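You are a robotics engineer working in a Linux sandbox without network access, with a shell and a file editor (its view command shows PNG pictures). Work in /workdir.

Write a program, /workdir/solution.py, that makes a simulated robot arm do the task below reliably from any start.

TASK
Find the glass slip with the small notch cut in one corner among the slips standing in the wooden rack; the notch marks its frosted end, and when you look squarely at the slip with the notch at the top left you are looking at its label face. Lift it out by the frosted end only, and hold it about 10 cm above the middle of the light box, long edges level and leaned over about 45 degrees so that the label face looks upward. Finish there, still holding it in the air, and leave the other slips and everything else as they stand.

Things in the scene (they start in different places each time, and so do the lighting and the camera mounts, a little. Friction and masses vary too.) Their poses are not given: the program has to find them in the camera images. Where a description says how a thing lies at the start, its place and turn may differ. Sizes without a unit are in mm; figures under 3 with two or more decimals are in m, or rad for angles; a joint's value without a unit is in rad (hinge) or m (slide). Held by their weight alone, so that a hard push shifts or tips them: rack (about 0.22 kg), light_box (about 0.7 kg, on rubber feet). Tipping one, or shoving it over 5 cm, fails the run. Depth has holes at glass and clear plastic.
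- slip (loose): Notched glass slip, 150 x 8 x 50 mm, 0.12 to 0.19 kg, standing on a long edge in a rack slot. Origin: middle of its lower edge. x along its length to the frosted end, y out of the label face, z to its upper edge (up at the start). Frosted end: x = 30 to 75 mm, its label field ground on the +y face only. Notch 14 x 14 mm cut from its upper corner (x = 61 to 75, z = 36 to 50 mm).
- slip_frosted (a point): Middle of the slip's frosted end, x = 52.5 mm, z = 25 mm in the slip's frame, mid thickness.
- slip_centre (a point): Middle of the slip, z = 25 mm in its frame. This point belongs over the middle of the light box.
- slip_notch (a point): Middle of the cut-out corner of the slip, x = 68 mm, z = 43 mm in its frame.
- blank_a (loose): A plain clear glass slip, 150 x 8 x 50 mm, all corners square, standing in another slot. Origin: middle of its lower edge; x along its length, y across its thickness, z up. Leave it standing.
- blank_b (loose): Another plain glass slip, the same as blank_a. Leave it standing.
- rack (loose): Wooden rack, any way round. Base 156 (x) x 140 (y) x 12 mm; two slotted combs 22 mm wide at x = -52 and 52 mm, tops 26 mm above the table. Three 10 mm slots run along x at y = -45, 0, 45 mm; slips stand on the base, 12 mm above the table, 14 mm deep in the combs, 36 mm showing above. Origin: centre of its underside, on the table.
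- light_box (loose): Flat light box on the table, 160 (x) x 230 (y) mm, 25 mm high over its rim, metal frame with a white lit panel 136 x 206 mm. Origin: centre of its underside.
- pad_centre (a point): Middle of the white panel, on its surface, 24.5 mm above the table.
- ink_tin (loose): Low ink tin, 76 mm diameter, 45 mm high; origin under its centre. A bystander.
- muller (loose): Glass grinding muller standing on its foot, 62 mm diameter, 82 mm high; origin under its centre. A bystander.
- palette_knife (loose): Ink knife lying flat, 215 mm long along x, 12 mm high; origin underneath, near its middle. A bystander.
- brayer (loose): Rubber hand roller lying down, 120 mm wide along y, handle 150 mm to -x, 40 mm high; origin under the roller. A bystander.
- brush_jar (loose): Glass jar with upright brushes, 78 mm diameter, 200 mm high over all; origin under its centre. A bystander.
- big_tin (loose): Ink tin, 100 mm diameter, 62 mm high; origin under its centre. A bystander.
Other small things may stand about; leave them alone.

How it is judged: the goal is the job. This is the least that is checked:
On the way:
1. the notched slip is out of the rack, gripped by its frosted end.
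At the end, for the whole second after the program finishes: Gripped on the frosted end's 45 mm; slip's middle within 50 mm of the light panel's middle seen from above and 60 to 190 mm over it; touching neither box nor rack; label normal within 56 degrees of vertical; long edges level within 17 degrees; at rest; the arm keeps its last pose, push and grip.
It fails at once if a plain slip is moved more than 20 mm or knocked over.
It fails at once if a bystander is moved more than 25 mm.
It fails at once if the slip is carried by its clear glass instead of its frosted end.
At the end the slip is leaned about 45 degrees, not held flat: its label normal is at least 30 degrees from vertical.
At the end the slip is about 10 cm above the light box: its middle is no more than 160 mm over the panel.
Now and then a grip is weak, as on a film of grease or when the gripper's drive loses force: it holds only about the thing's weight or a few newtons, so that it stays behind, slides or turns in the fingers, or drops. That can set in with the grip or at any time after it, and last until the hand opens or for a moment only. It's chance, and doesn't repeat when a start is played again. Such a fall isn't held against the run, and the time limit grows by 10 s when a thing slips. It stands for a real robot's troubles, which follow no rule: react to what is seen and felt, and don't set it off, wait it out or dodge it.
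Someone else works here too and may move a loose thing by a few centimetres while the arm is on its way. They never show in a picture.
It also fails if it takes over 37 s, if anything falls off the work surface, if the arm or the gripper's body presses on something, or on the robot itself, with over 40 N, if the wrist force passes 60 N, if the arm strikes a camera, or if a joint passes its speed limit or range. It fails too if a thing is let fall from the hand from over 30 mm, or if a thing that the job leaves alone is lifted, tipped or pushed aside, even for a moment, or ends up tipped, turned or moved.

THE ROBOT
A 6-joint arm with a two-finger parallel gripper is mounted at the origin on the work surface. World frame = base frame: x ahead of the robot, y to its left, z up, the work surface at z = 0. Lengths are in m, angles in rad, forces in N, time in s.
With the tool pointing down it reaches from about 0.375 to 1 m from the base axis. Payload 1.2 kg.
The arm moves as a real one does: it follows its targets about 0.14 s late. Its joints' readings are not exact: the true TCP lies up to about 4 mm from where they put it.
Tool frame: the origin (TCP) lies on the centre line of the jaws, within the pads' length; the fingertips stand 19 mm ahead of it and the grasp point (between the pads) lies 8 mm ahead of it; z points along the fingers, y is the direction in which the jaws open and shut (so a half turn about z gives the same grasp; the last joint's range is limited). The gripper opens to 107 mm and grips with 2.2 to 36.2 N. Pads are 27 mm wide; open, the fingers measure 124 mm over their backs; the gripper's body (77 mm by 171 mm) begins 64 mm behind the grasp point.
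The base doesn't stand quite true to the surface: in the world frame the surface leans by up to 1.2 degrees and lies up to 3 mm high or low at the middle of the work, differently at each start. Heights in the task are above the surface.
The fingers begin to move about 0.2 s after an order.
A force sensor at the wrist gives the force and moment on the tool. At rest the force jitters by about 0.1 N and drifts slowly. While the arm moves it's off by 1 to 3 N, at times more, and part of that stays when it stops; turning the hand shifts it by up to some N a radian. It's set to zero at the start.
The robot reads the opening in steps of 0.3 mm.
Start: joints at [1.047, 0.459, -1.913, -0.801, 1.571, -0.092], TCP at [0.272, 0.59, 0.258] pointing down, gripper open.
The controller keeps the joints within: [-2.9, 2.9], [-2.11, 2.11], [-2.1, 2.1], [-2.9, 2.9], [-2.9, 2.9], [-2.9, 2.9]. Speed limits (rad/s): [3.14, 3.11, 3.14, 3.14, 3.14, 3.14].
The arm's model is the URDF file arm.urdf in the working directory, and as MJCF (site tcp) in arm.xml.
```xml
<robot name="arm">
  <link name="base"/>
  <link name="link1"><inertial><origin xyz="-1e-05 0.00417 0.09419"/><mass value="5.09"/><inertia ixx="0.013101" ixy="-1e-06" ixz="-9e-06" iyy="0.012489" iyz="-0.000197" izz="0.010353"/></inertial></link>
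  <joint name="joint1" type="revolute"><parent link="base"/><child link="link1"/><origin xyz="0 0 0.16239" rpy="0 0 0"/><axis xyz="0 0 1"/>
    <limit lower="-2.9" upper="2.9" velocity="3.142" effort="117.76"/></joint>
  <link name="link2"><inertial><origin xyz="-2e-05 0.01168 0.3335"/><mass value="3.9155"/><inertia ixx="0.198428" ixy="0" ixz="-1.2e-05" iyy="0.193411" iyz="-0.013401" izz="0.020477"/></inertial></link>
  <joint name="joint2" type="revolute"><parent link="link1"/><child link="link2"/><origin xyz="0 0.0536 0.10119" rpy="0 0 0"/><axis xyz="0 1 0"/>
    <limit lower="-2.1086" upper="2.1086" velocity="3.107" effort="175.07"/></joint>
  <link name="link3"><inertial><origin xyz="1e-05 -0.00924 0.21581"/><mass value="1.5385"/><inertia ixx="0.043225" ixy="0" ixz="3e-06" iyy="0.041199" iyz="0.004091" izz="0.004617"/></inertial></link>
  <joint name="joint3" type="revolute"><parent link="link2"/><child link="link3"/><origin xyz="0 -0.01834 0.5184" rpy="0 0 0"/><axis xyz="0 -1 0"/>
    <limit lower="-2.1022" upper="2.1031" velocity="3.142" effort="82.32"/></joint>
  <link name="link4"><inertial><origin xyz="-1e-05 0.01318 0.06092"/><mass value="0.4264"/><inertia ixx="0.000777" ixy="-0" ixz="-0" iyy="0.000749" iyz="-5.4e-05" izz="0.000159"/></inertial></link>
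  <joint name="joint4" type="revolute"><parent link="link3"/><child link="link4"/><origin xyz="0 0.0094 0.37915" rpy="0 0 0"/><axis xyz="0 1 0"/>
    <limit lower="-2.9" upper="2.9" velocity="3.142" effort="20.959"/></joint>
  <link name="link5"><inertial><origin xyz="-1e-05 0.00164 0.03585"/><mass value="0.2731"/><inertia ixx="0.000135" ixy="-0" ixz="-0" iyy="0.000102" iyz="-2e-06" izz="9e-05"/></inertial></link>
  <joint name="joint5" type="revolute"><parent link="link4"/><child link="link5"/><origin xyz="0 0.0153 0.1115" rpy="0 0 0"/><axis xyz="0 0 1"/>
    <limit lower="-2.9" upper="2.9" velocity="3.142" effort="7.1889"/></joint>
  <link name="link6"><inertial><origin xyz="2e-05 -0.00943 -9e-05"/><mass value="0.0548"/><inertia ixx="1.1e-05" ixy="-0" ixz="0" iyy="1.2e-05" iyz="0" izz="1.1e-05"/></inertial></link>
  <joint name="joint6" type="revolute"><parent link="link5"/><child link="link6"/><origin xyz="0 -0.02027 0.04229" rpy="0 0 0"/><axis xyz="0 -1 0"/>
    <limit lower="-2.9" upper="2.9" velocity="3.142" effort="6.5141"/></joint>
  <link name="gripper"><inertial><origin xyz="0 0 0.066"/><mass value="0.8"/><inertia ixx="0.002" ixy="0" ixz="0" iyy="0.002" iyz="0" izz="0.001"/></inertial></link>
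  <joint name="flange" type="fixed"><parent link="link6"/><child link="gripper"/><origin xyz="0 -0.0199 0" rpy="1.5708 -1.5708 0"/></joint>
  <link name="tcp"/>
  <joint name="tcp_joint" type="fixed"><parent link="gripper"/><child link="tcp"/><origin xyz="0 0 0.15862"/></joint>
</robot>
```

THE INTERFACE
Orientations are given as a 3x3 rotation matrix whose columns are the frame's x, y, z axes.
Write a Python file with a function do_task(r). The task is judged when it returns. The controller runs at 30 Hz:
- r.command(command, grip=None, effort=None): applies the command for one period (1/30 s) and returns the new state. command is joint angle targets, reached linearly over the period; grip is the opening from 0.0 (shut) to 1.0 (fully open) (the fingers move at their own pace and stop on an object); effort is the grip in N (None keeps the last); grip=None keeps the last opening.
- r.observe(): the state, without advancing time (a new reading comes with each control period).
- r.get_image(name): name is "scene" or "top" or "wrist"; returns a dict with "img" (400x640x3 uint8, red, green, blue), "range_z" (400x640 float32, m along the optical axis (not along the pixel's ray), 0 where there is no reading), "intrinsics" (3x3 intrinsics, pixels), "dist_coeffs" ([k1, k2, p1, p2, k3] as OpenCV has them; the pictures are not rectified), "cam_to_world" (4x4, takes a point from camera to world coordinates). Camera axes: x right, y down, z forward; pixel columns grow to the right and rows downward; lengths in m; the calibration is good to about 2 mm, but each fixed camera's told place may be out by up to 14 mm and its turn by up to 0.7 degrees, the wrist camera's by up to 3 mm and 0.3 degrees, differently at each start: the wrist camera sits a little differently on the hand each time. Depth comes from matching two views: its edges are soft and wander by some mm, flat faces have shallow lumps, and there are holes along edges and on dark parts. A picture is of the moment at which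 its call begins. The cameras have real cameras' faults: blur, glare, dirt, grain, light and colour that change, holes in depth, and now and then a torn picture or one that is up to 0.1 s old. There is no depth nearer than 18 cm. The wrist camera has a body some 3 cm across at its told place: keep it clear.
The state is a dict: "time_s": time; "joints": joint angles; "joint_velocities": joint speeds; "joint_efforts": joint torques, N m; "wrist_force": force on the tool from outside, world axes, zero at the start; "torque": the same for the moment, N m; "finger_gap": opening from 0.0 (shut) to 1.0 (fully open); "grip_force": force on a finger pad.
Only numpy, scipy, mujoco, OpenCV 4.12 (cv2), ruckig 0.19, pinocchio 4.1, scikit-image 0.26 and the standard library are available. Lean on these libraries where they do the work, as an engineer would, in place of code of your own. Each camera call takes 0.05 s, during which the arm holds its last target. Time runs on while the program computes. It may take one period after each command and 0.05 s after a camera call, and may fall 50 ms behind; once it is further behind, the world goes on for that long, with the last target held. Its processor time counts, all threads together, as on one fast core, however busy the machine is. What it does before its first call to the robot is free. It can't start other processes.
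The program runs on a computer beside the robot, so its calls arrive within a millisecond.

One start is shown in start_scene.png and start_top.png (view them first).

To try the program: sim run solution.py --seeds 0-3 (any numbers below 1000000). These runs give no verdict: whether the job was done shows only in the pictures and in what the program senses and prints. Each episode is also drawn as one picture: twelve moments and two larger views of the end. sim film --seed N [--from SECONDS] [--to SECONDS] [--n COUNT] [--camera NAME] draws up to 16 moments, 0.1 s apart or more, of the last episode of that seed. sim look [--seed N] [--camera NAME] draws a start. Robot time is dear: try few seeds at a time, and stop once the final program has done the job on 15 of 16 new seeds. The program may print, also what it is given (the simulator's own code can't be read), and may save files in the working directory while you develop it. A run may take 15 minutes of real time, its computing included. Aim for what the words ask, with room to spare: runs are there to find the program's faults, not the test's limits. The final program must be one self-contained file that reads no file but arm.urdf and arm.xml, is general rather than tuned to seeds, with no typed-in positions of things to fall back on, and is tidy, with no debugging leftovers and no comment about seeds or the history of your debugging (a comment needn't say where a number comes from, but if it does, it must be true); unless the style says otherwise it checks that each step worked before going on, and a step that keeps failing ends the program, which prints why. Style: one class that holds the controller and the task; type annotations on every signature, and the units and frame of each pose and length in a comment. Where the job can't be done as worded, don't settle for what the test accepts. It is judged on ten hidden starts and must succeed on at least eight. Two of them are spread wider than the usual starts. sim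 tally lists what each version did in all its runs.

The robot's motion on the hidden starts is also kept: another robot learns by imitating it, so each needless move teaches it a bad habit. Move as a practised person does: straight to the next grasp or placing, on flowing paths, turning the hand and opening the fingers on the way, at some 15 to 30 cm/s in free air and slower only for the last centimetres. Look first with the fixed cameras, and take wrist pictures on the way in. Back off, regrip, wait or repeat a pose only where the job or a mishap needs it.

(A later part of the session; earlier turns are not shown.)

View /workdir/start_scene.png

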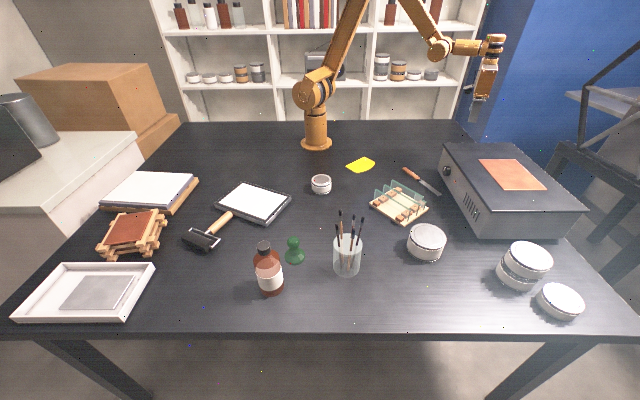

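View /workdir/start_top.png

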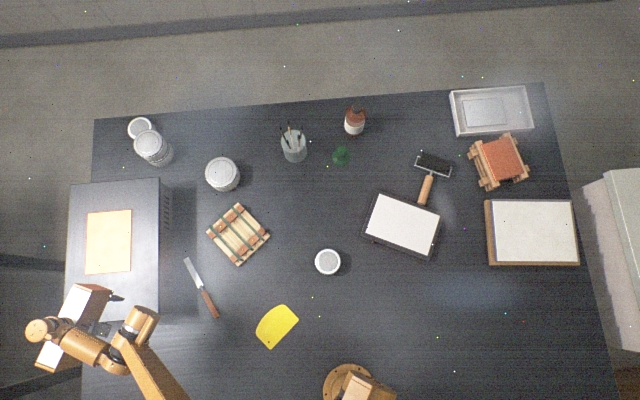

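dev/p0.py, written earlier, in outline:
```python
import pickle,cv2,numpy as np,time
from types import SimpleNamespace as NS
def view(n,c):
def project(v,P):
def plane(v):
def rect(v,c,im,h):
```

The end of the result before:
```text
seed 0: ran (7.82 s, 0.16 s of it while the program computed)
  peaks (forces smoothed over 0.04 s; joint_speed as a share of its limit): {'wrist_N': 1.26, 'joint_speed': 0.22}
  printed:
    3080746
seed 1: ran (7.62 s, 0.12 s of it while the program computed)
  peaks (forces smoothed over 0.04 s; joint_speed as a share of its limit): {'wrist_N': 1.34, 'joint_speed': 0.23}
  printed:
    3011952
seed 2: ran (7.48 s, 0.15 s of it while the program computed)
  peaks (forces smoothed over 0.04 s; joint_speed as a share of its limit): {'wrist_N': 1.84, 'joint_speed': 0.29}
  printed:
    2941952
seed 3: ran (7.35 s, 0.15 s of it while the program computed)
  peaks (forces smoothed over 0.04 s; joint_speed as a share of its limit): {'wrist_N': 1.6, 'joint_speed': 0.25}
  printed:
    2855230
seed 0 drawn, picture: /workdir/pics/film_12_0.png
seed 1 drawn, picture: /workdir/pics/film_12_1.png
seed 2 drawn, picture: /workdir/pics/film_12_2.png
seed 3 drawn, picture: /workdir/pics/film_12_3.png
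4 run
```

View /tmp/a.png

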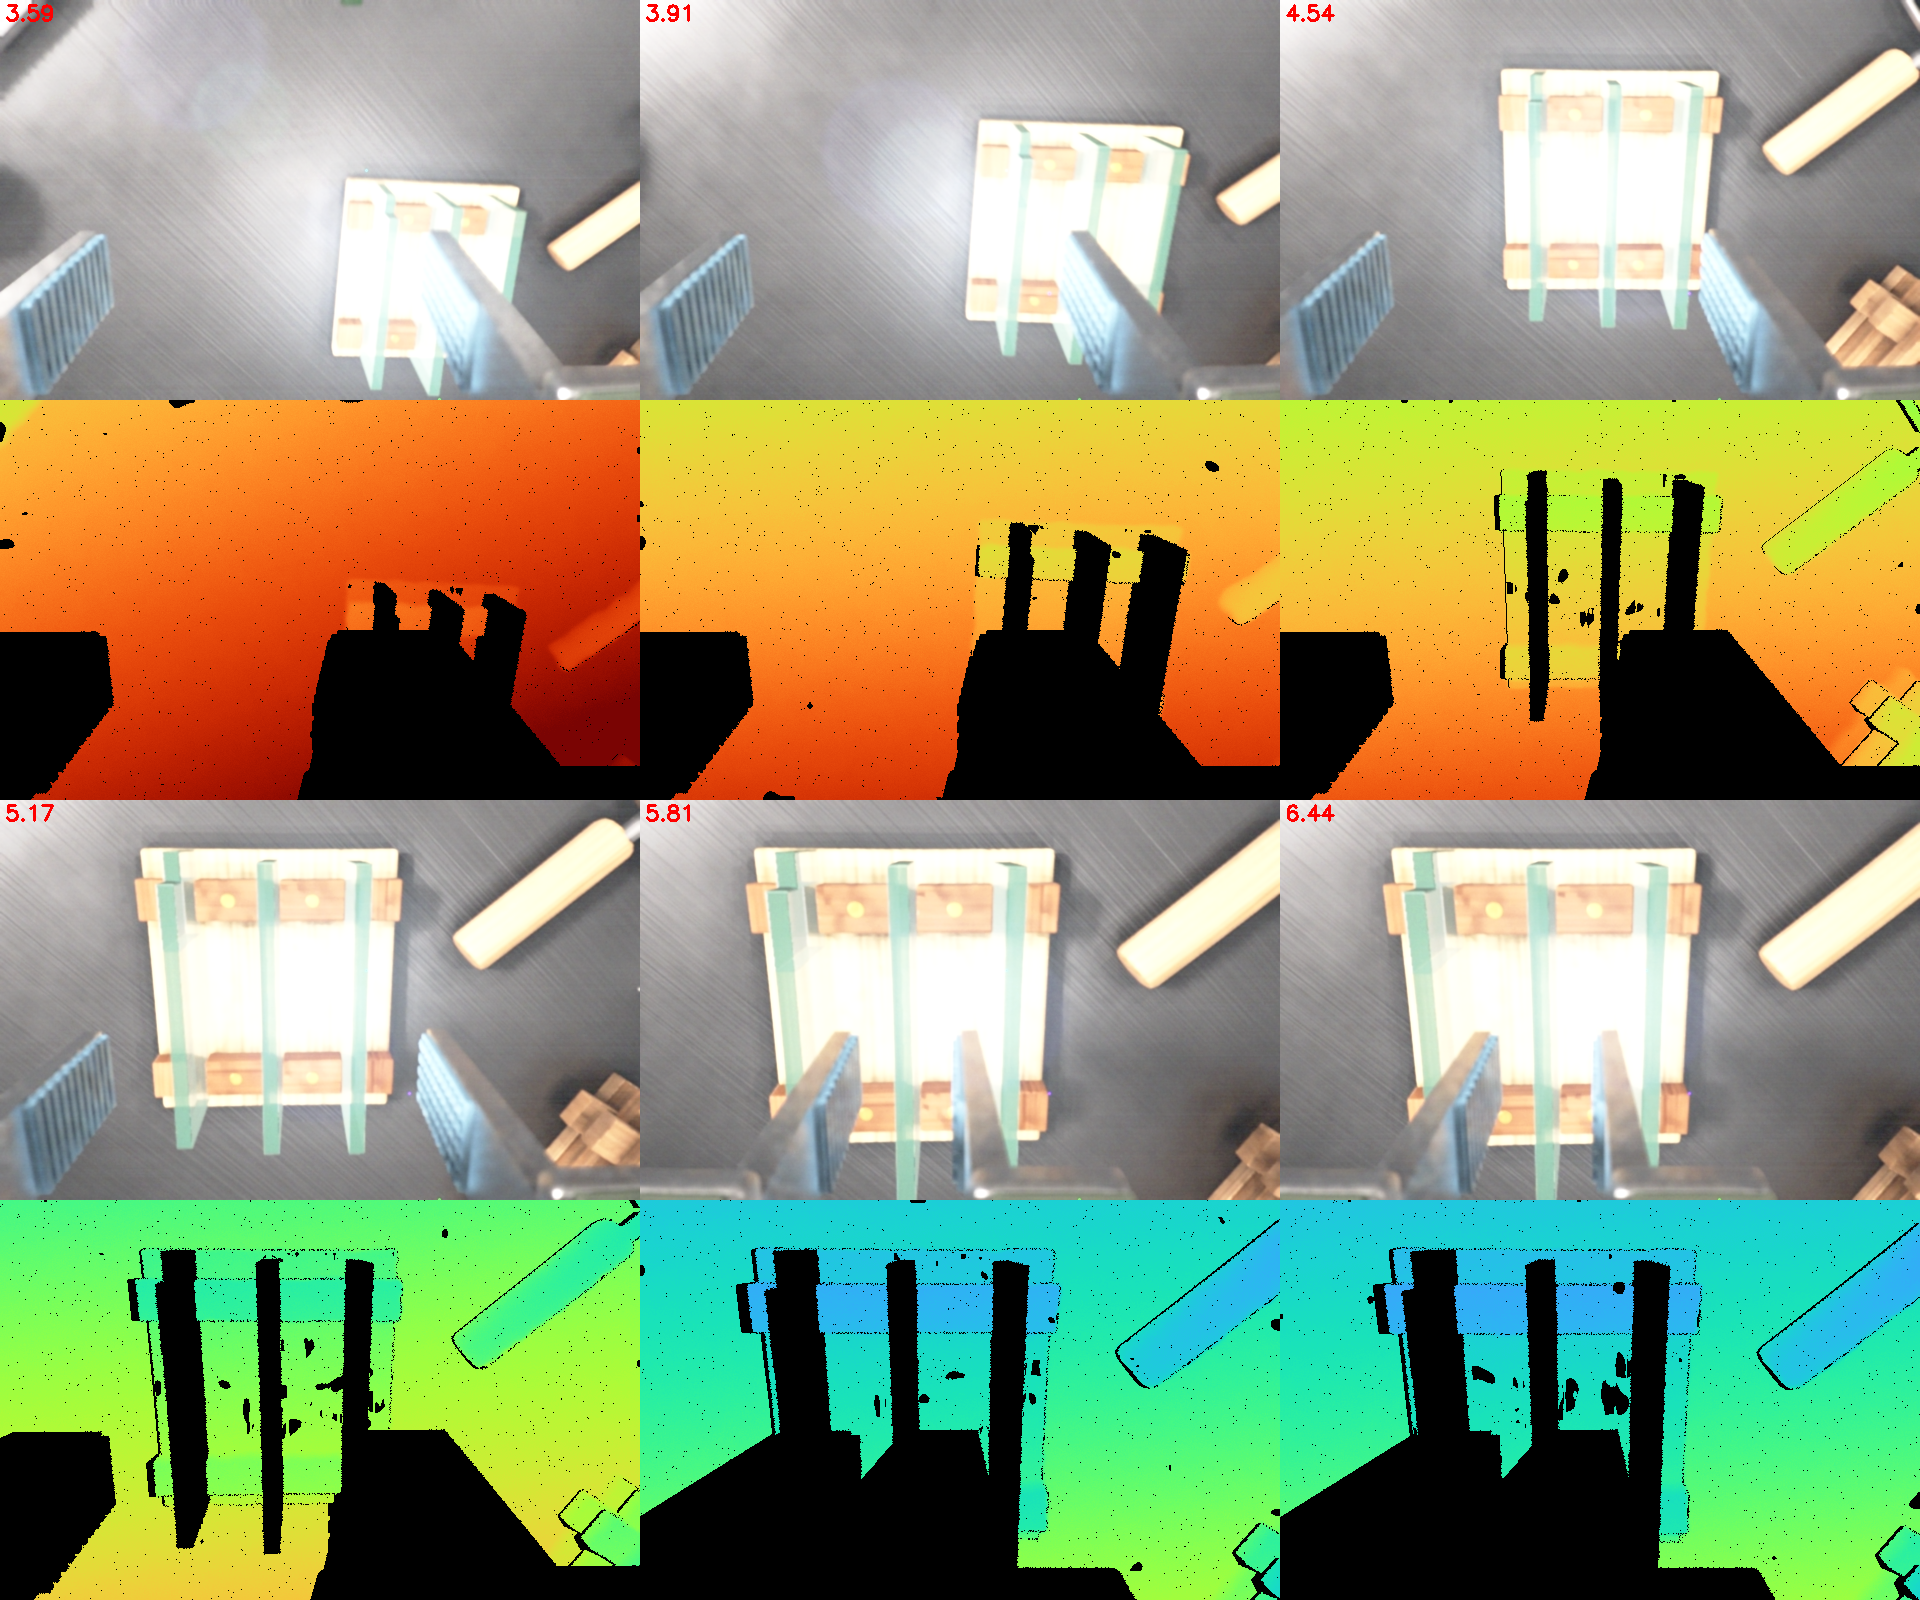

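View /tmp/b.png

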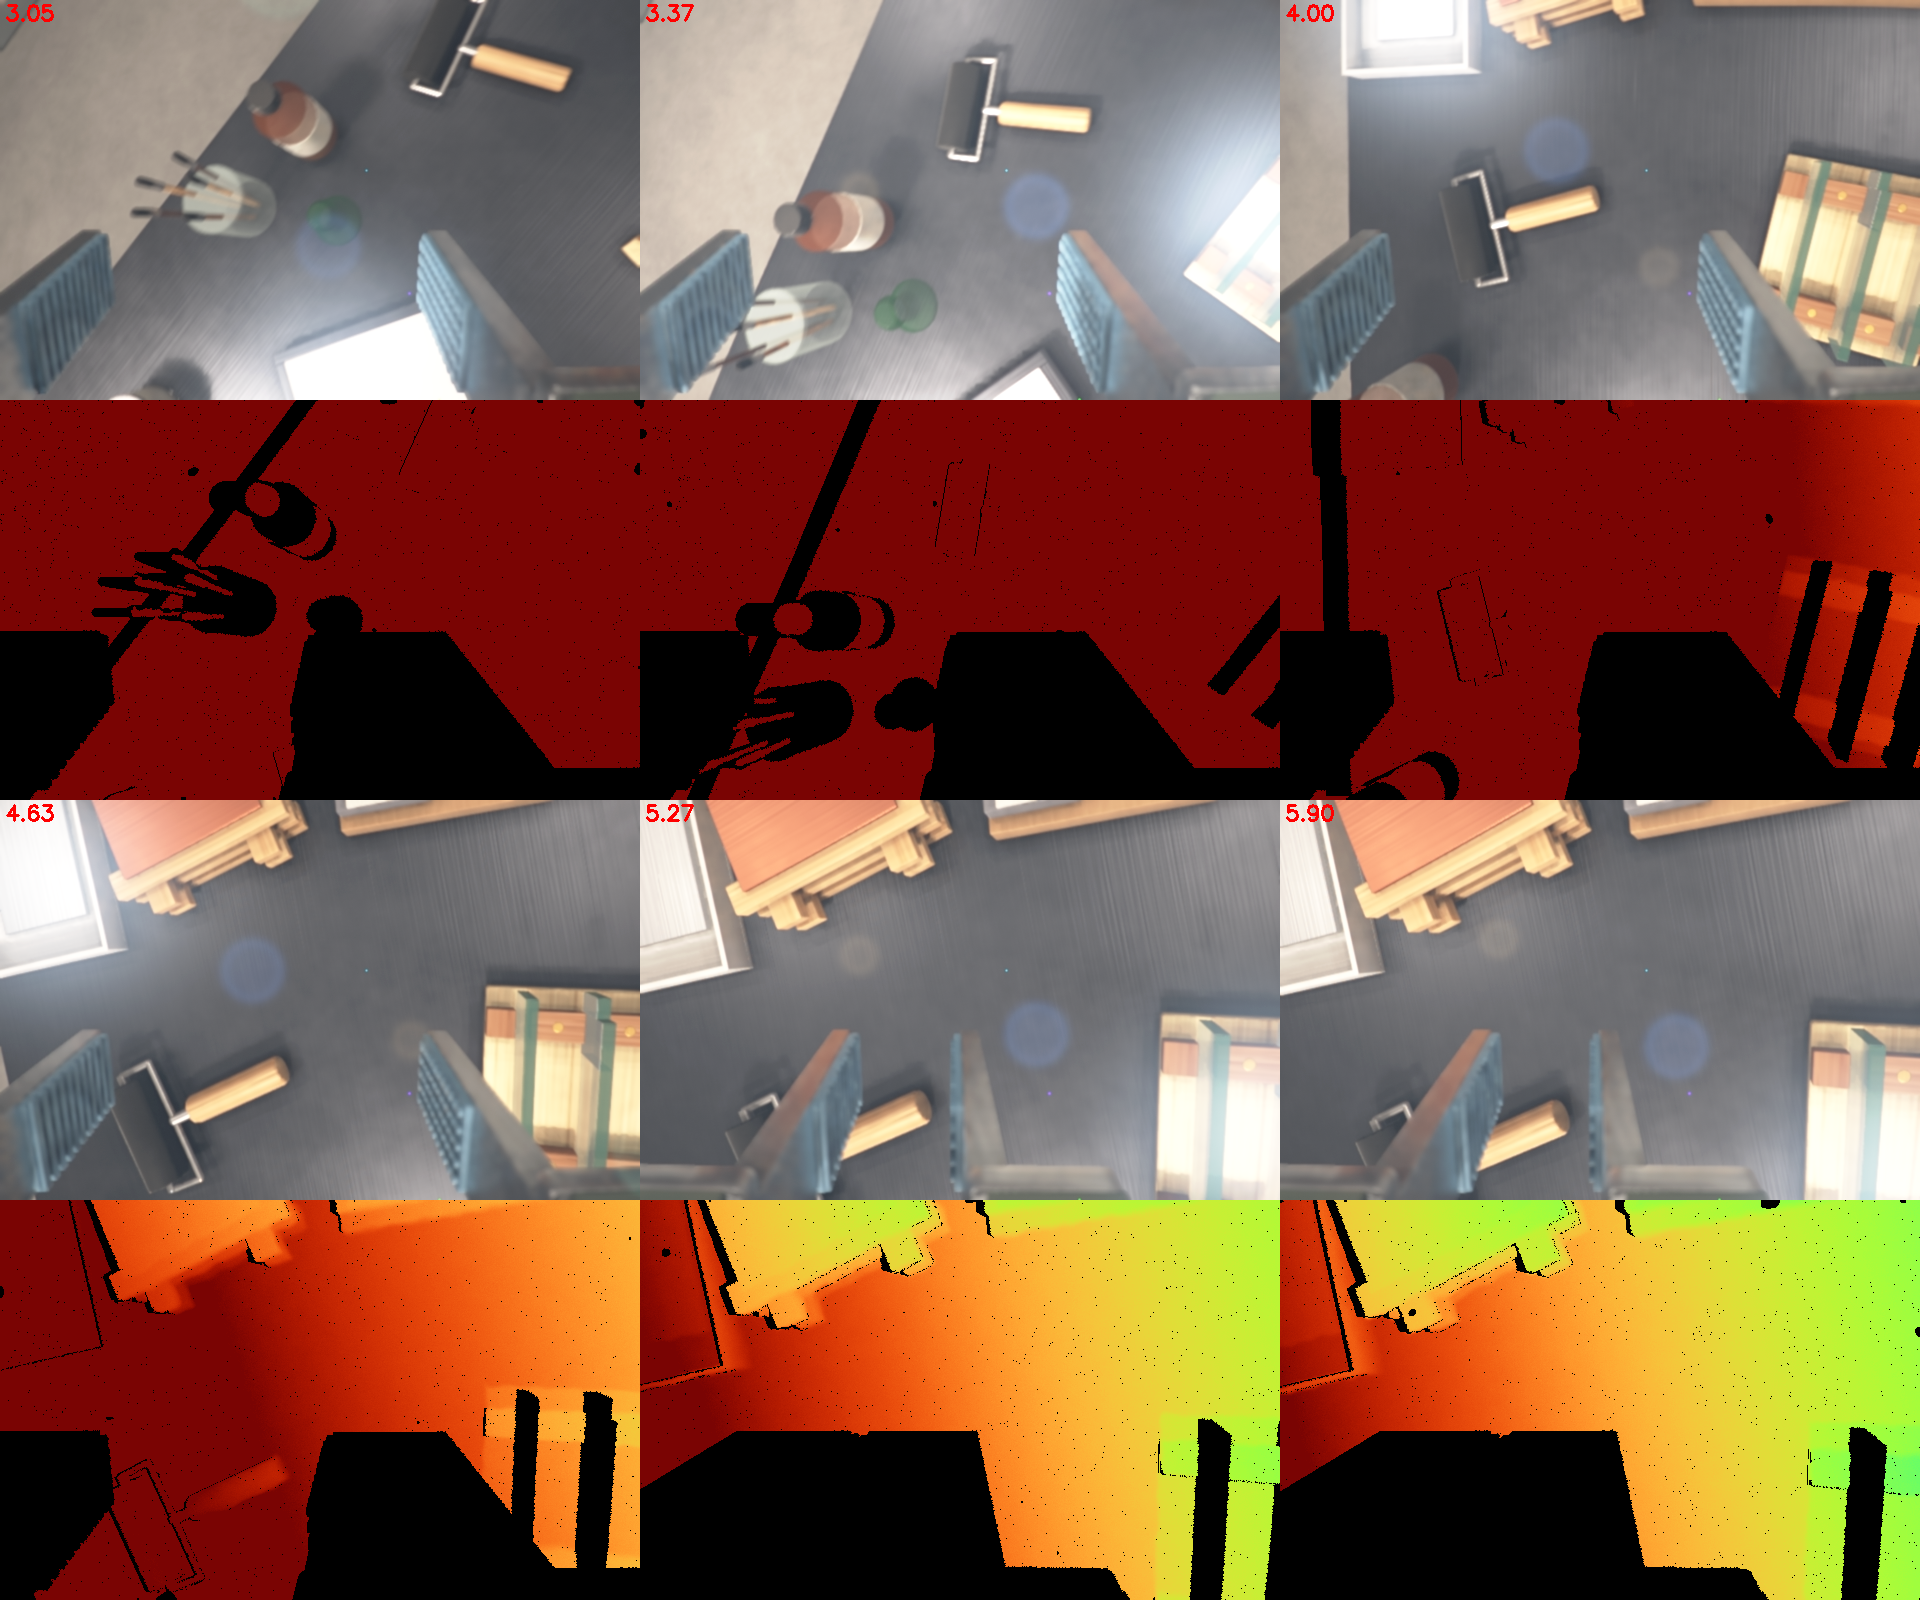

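```bash
cd /workdir; cat > dev/a1.py <<'E'
import pickle,numpy as np,cv2,mujoco,sys
sys.path.insert(0,'dev');from p0 import *
np.set_printoptions(precision=3,suppress=True,linewidth=200)
for i in range(4):
    L=pickle.load(open(f'data/f{i}.pkl','rb'));print(i,'min q3 cmd',min(q[2] for q,s in L['st']))
L=pickle.load(open('data/f0.pkl','rb'))
for q,s in L['st'][::6]:print('%.2f'%s['time_s'],s['wrist_force'],s['torque'],'%.3f'%s['finger_gap'],q-s['joints'])
print([ (round(s['time_s'],2),round(float(s['joint_velocities'][0]),2)) for q,s in L['st'][70:105]])
m=mujoco.MjModel.from_xml_path('arm.xml');dd=mujoco.MjData(m)
im=np.full((1000,1400,3),255,'u1')
for i in range(8):
    d=pickle.load(open(f'data/s{i}.pkl','rb'));q=d['state']['joints'];c,s=np.cos(q[0]),np.sin(q[0]);R=np.array([[c,-s,0],[s,c,0],[0,0,1]])
    for n,col in(('top',(255,0,0)),('scene',(0,0,255))):
        v=view(n,d[n][0]);P=v.P[v.ok]@R;P=P[(P[:,2]>.2)&(abs(P[:,1]-.05)<.15)&(P[:,0]>.1)&(P[:,0]<.8)]
        if i in (0,2,5):
          for p in P:
            cv2.circle(im,(int((p[0]-.1)*2000),int((.7-p[2])*2000)),1,col,-1)
dd.qpos[:]=q;mujoco.mj_kinematics(m,dd)
for p in dd.xpos@R:cv2.circle(im,(int((p[0]-.1)*2000),int((.7-p[2])*2000)),6,(0,160,0),-1)
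sc=cv2.resize(np.mean([c['img'] for c in pickle.load(open('data/s3.pkl','rb'))['scene']],0).astype('u1')[0:125,380:520,::-1],None,fx=10,fy=10,interpolation=cv2.INTER_CUBIC)
cv2.imwrite('/tmp/a.png',cv2.resize(np.vstack([im,sc]),None,fx=.6,fy=.6,interpolation=cv2.INTER_AREA))
E
python dev/a1.py
```

View /tmp/a.png

View /workdir/pics/film_12_0.png

```text
0 min q3 cmd -2.384481039633811
1 min q3 cmd -2.4196358584172755
2 min q3 cmd -2.6511516674274715
3 min q3 cmd -2.5384069509846303
0.34 [-0.062  0.051  0.078] [-0.015 -0.019  0.001] 1.000 [ 0.    -0.    -0.001 -0.003 -0.     0.   ]
0.54 [-0.34   0.336 -0.642] [ 0.024  0.    -0.004] 1.000 [-0.006 -0.005 -0.009 -0.005 -0.    -0.004]
0.74 [-1.269  0.014 -0.169] [ 0.021 -0.003 -0.008] 1.000 [-0.015 -0.011 -0.022 -0.012 -0.    -0.01 ]
0.94 [-0.609 -0.572 -0.731] [ 0.012  0.002 -0.02 ] 1.000 [-0.024 -0.015 -0.032 -0.017 -0.    -0.017]
1.14 [0.208 0.98  0.14 ] [ 0.02  -0.012 -0.011] 1.000 [-0.034 -0.018 -0.04  -0.021 -0.    -0.024]
1.34 [-1.098  0.262 -2.343] [-0.044  0.065  0.004] 1.000 [-0.044 -0.02  -0.046 -0.024 -0.    -0.033]
1.54 [-0.433  1.631  0.177] [-0.014  0.017  0.016] 1.000 [-0.055 -0.02  -0.099 -0.025 -0.    -0.042]
1.74 [0.476 0.779 0.77 ] [-0.033  0.061 -0.005] 1.000 [-0.067 -0.017 -0.163 -0.024 -0.    -0.052]
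1.94 [ 2.281 -0.001  0.265] [-0.042  0.074  0.007] 1.000 [-0.078 -0.013 -0.218 -0.022 -0.    -0.062]
2.14 [-0.859  1.531  1.412] [-0.05   0.113  0.003] 1.000 [-0.086 -0.006 -0.259 -0.019 -0.    -0.07 ]
2.34 [1.429 1.473 1.138] [-0.049  0.108  0.004] 1.000 [-0.092  0.002 -0.281 -0.014 -0.    -0.075]
2.54 [-1.512 -0.422  1.478] [-0.038  0.142 -0.011] 1.000 [-0.092  0.012 -0.282 -0.008 -0.    -0.075]
2.74 [ 2.053  1.807 -1.481] [-0.019  0.13  -0.013] 1.000 [-0.087  0.019 -0.261 -0.001 -0.    -0.071]
2.94 [2.586 0.793 0.199] [-0.003  0.101 -0.   ] 1.000 [-0.078  0.025 -0.221  0.007 -0.    -0.063]
3.14 [ 1.434 -0.11   0.673] [-0.015  0.087  0.002] 1.000 [-0.068  0.029 -0.165  0.014  0.    -0.053]
3.39 [ 0.601 -1.284  0.317] [-0.032  0.037 -0.012] 1.000 [-0.04   0.023 -0.098  0.015  0.    -0.032]
3.59 [0.94  0.102 0.23 ] [ 0.008 -0.021 -0.003] 1.000 [-0.045  0.031 -0.025  0.022  0.    -0.032]
3.84 [ 1.373  0.549 -0.313] [ 0.046  0.03  -0.022] 1.000 [-0.035  0.028  0.042  0.021  0.    -0.024]
4.09 [ 1.485 -0.662  0.094] [ 0.015 -0.047 -0.02 ] 1.000 [-0.025  0.023  0.04   0.016  0.    -0.016]
4.34 [ 1.283 -1.203 -0.768] [-0.036 -0.061 -0.001] 1.000 [-0.014  0.021  0.024  0.003  0.    -0.009]
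4.54 [ 2.359  0.365 -0.448] [ 0.    -0.065 -0.012] 1.000 [-0.013  0.029  0.021 -0.008  0.    -0.008]
4.79 [ 1.505 -0.87  -0.036] [-0.021 -0.047  0.005] 1.000 [-0.006  0.024  0.007 -0.017  0.    -0.003]
5.04 [ 1.602 -1.099 -0.195] [-0.01  -0.078 -0.017] 1.000 [-0.     0.017 -0.004 -0.022  0.    -0.   ]
5.29 [ 2.026 -1.071 -0.649] [-0.001 -0.056 -0.027] 0.723 [-0.     0.013 -0.003 -0.017 -0.     0.   ]
5.49 [ 1.534 -1.01   0.647] [-0.01  -0.07  -0.031] 0.348 [-0.     0.015 -0.003 -0.017 -0.     0.   ]
5.74 [ 2.119 -0.9    0.632] [-0.019 -0.06  -0.007] 0.300 [-0.     0.008 -0.001 -0.009 -0.     0.   ]
5.99 [ 1.933 -0.361 -0.11 ] [-0.025 -0.068 -0.019] 0.300 [ 0.     0.    -0.    -0.001 -0.     0.   ]
6.24 [ 1.642 -0.322 -0.088] [-0.015 -0.067 -0.018] 0.300 [ 0.  0. -0.  0. -0.  0.]
6.44 [ 1.68  -0.448 -0.049] [-0.015 -0.065  0.006] 0.300 [-0.  0. -0.  0. -0.  0.]
[(2.67, -0.68), (2.71, -0.67), (2.74, -0.67), (2.77, -0.66), (2.81, -0.65), (2.84, -0.64), (2.88, -0.63), (2.91, -0.62), (2.94, -0.61), (2.98, -0.6), (3.01, -0.59), (3.04, -0.57), (3.08, -0.56), (3.11, -0.55), (3.14, -0.53), (3.17, -0.52), (3.21, -0.51), (3.24, -0.49), (3.27, -0.48), (3.36, -0.35), (3.39, -0.3), (3.42, -0.29), (3.46, -0.32), (3.49, -0.34), (3.52, -0.35), (3.56, -0.36), (3.59, -0.36), (3.67, -0.27), (3.71, -0.22), (3.74, -0.22), (3.77, -0.23), (3.81, -0.25), (3.84, -0.26), (3.88, -0.26), (3.91, -0.26)]
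```

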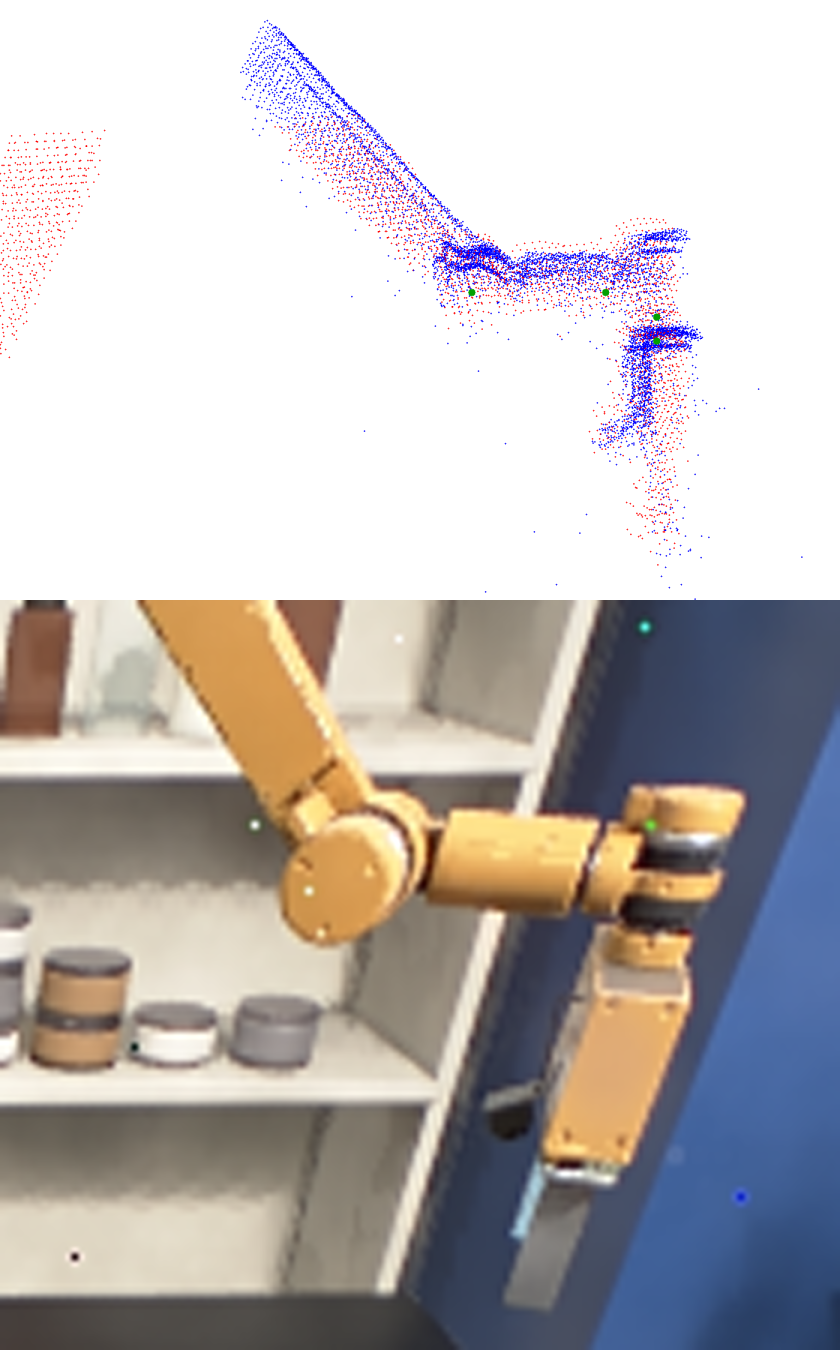

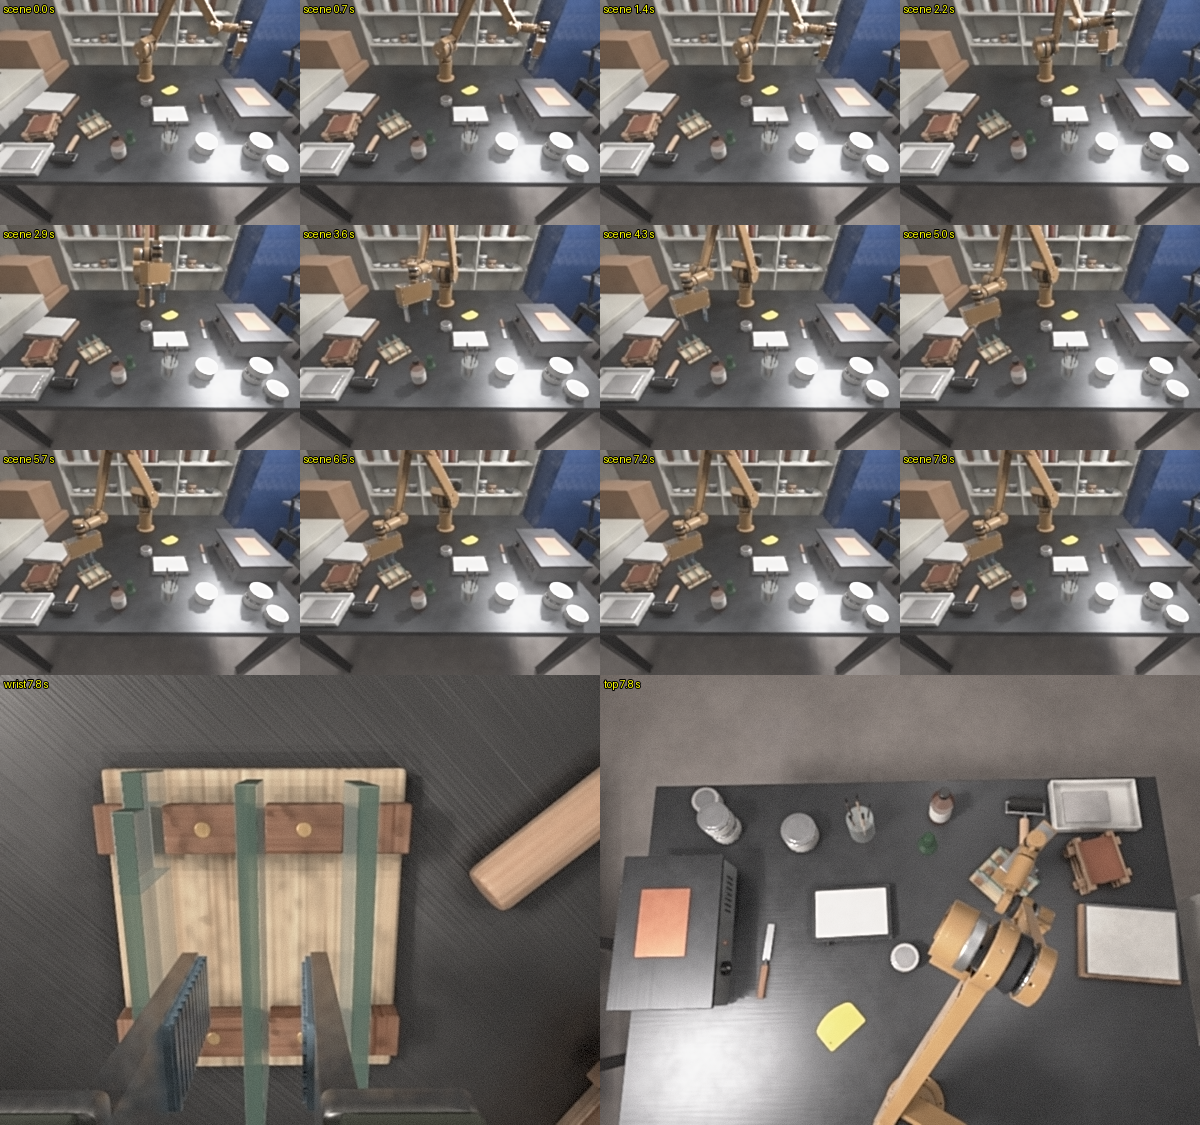

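```bash
cd /workdir; cat > dev/fold.py <<'E'
import numpy as np,cv2
def do_task(r):
    np.set_printoptions(precision=3,suppress=True)
    q=np.array(r.observe()['joints']);ims=[]
    def go(a,b,T,guard=False):
        e0=r.observe()['joint_efforts'][3]
        for k in range(int(T*30)+8):
            s=min(1,k/30/T);st=r.command(a+(b-a)*(3*s*s-2*s**3))
            if guard and abs(st['joint_efforts'][3]-e0)>1.2: print('guard');return None
        print(b[3],st['joints'][3],st['joint_efforts'][3]);return b
    q=go(q,np.array([.9,.65,-1.4,2.3,-1.571,0]),3.)
    for a in(2.35,2.45,2.52):
        b=q.copy();b[3]=a;q=go(q,b,.7,True)
        if q is None:break
        ims.append(cv2.resize(r.get_image('scene')['img'][0:130,380:560,::-1],None,fx=4,fy=4,interpolation=cv2.INTER_CUBIC))
    cv2.imwrite('/workdir/data/fold.png',np.hstack(ims))
E
sim run dev/fold.py --seeds 3
cat > dev/a2.py <<'E'
import pickle,numpy as np,cv2,sys
np.set_printoptions(precision=1,suppress=True,linewidth=200)
C=np.array([[-0.0006,-0.9649,-0.2626,0.0723],[1,-0.0007,0.0003,0.0163],[-0.0005,-0.2626,0.9649,-0.1384],[0,0,0,1]])
ims=[]
for i in range(8):
    c=pickle.load(open(f'data/s{i}.pkl','rb'))['wrist'][0];K=np.array(c['intrinsics'])
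    mp=cv2.initUndistortRectifyMap(K,np.array(c['dist_coeffs']),None,K,(640,400),cv2.CV_32FC1)
    h=cv2.remap(cv2.medianBlur((c['range_z']==0).astype('u1'),3),*mp,0);im=cv2.remap(c['img'][...,::-1].copy(),*mp,1)
    P=np.array([[x,y,z] for y in(-.062,-.0535,.0535,.062) for x in(.0135,-.0135) for z in(.019,-.01)])
    p=(P-C[:3,3])@C[:3,:3]@K.T;uv=p[:,:2]/p[:,2:]
    if i==0:print(uv[::2].T)
    tl=np.median(200+h[200:,50:95].argmax(0));tr=np.median(200+h[200:,390:435].argmax(0))
    print(tl,tr,[int(50+h[int(tl)+k,50:].argmin()) for k in(5,15,25,35,45,55,65)],[int(420+h[int(tr)+k,420:].argmin()) for k in(3,10,20,40,60,80,100)])
    if i<4:
        S=3;big=cv2.resize(im,None,fx=S,fy=S);cs,_=cv2.findContours(cv2.resize(h,None,fx=S,fy=S,interpolation=0),cv2.RETR_LIST,1);cv2.drawContours(big,cs,-1,(0,255,0),1)
        for a in uv:cv2.circle(big,tuple((a*S+1).astype(int)),3,(0,0,255),-1)
        ims.append(big[650:1100])
cv2.imwrite('/tmp/a.png',np.vstack(ims))
E
python dev/a2.py
```

View /workdir/data/fold.png

View /tmp/a.png

```text
seed 3: ran (7.62 s)
  peaks (forces smoothed over 0.04 s; joint_speed as a share of its limit): {'wrist_N': 0.3, 'joint_speed': 0.5}
  printed:
    2.3 2.298436930685276 1.7326913469552194
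    2.35 2.349708283832533 1.8433371140870405
    2.45 2.4494374921591358 1.934399994284392
    2.52 2.5196057153565627 2.022522726243349
seed 3 drawn, picture: /workdir/pics/film_13_3.png
1 run
[[ 83.4  92.7 108.  116.3 418.2 413.9 442.8 437.5]
 [223.8 294.4 223.8 294.4 223.6 294.2 223.6 294.2]]
231.0 230.0 [110, 111, 113, 115, 116, 117, 118] [449, 455, 463, 480, 497, 512, 529]
229.0 229.0 [103, 104, 106, 107, 108, 109, 111] [441, 445, 462, 469, 484, 500, 515]
230.0 232.0 [111, 112, 114, 115, 117, 118, 119] [448, 453, 461, 477, 493, 508, 523]
226.0 226.0 [108, 110, 110, 111, 112, 114, 116] [447, 454, 463, 479, 495, 511, 528]
222.0 221.0 [112, 112, 114, 115, 117, 117, 119] [445, 451, 459, 476, 493, 509, 526]
217.0 218.0 [112, 113, 114, 115, 116, 117, 119] [448, 454, 463, 479, 497, 514, 531]
228.0 228.0 [109, 110, 112, 113, 114, 115, 116] [451, 457, 465, 482, 499, 516, 532]
227.0 226.0 [106, 108, 109, 110, 112, 112, 113] [445, 450, 458, 475, 490, 507, 523]
```

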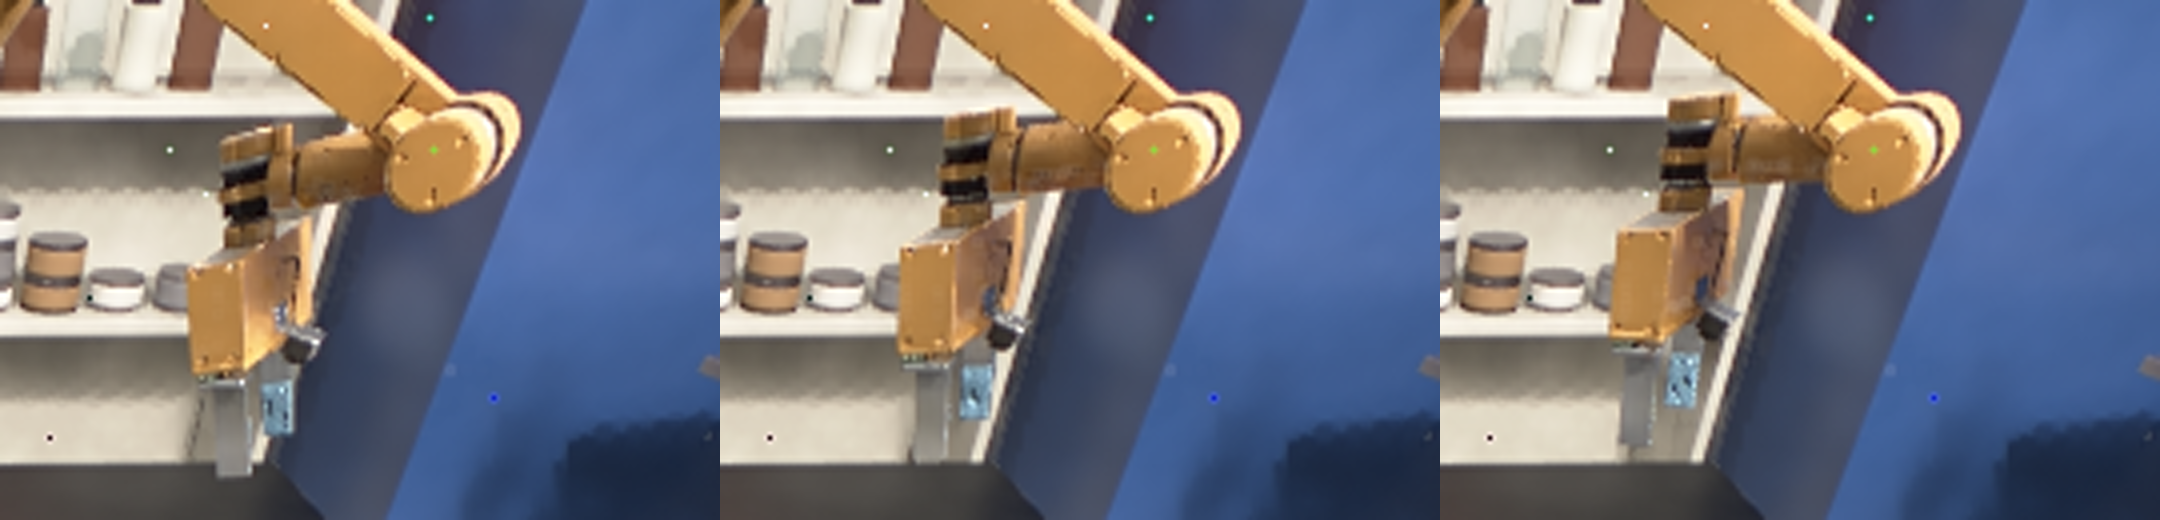

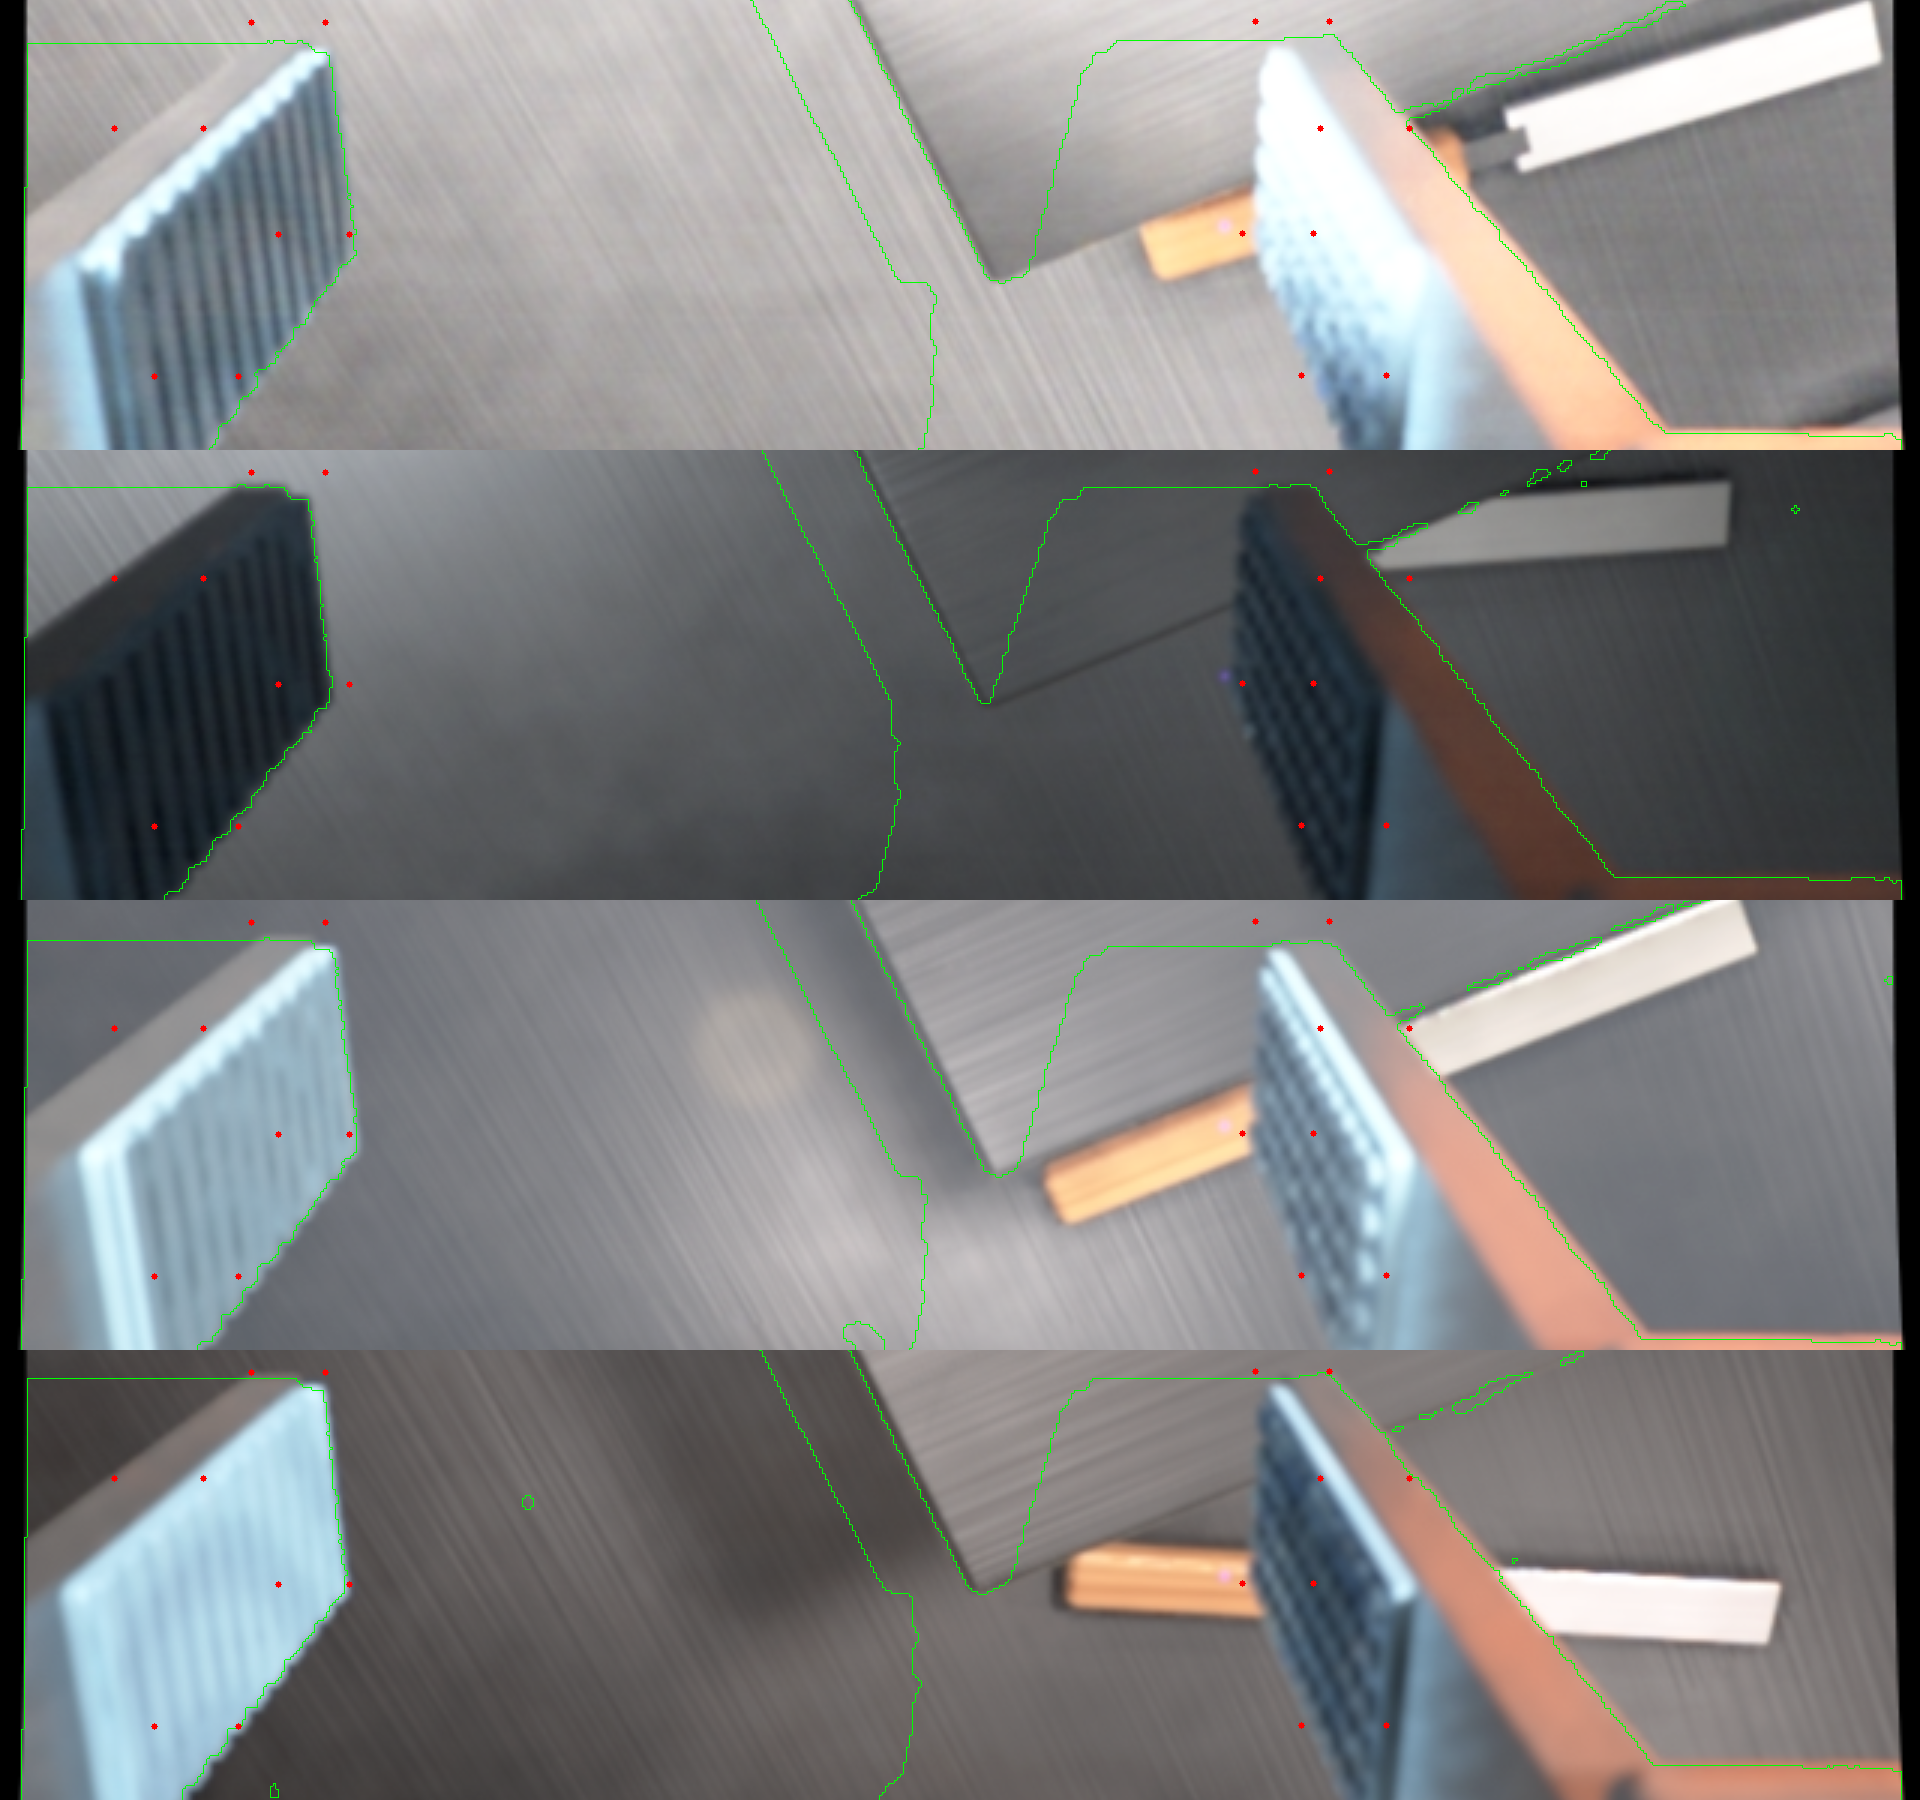

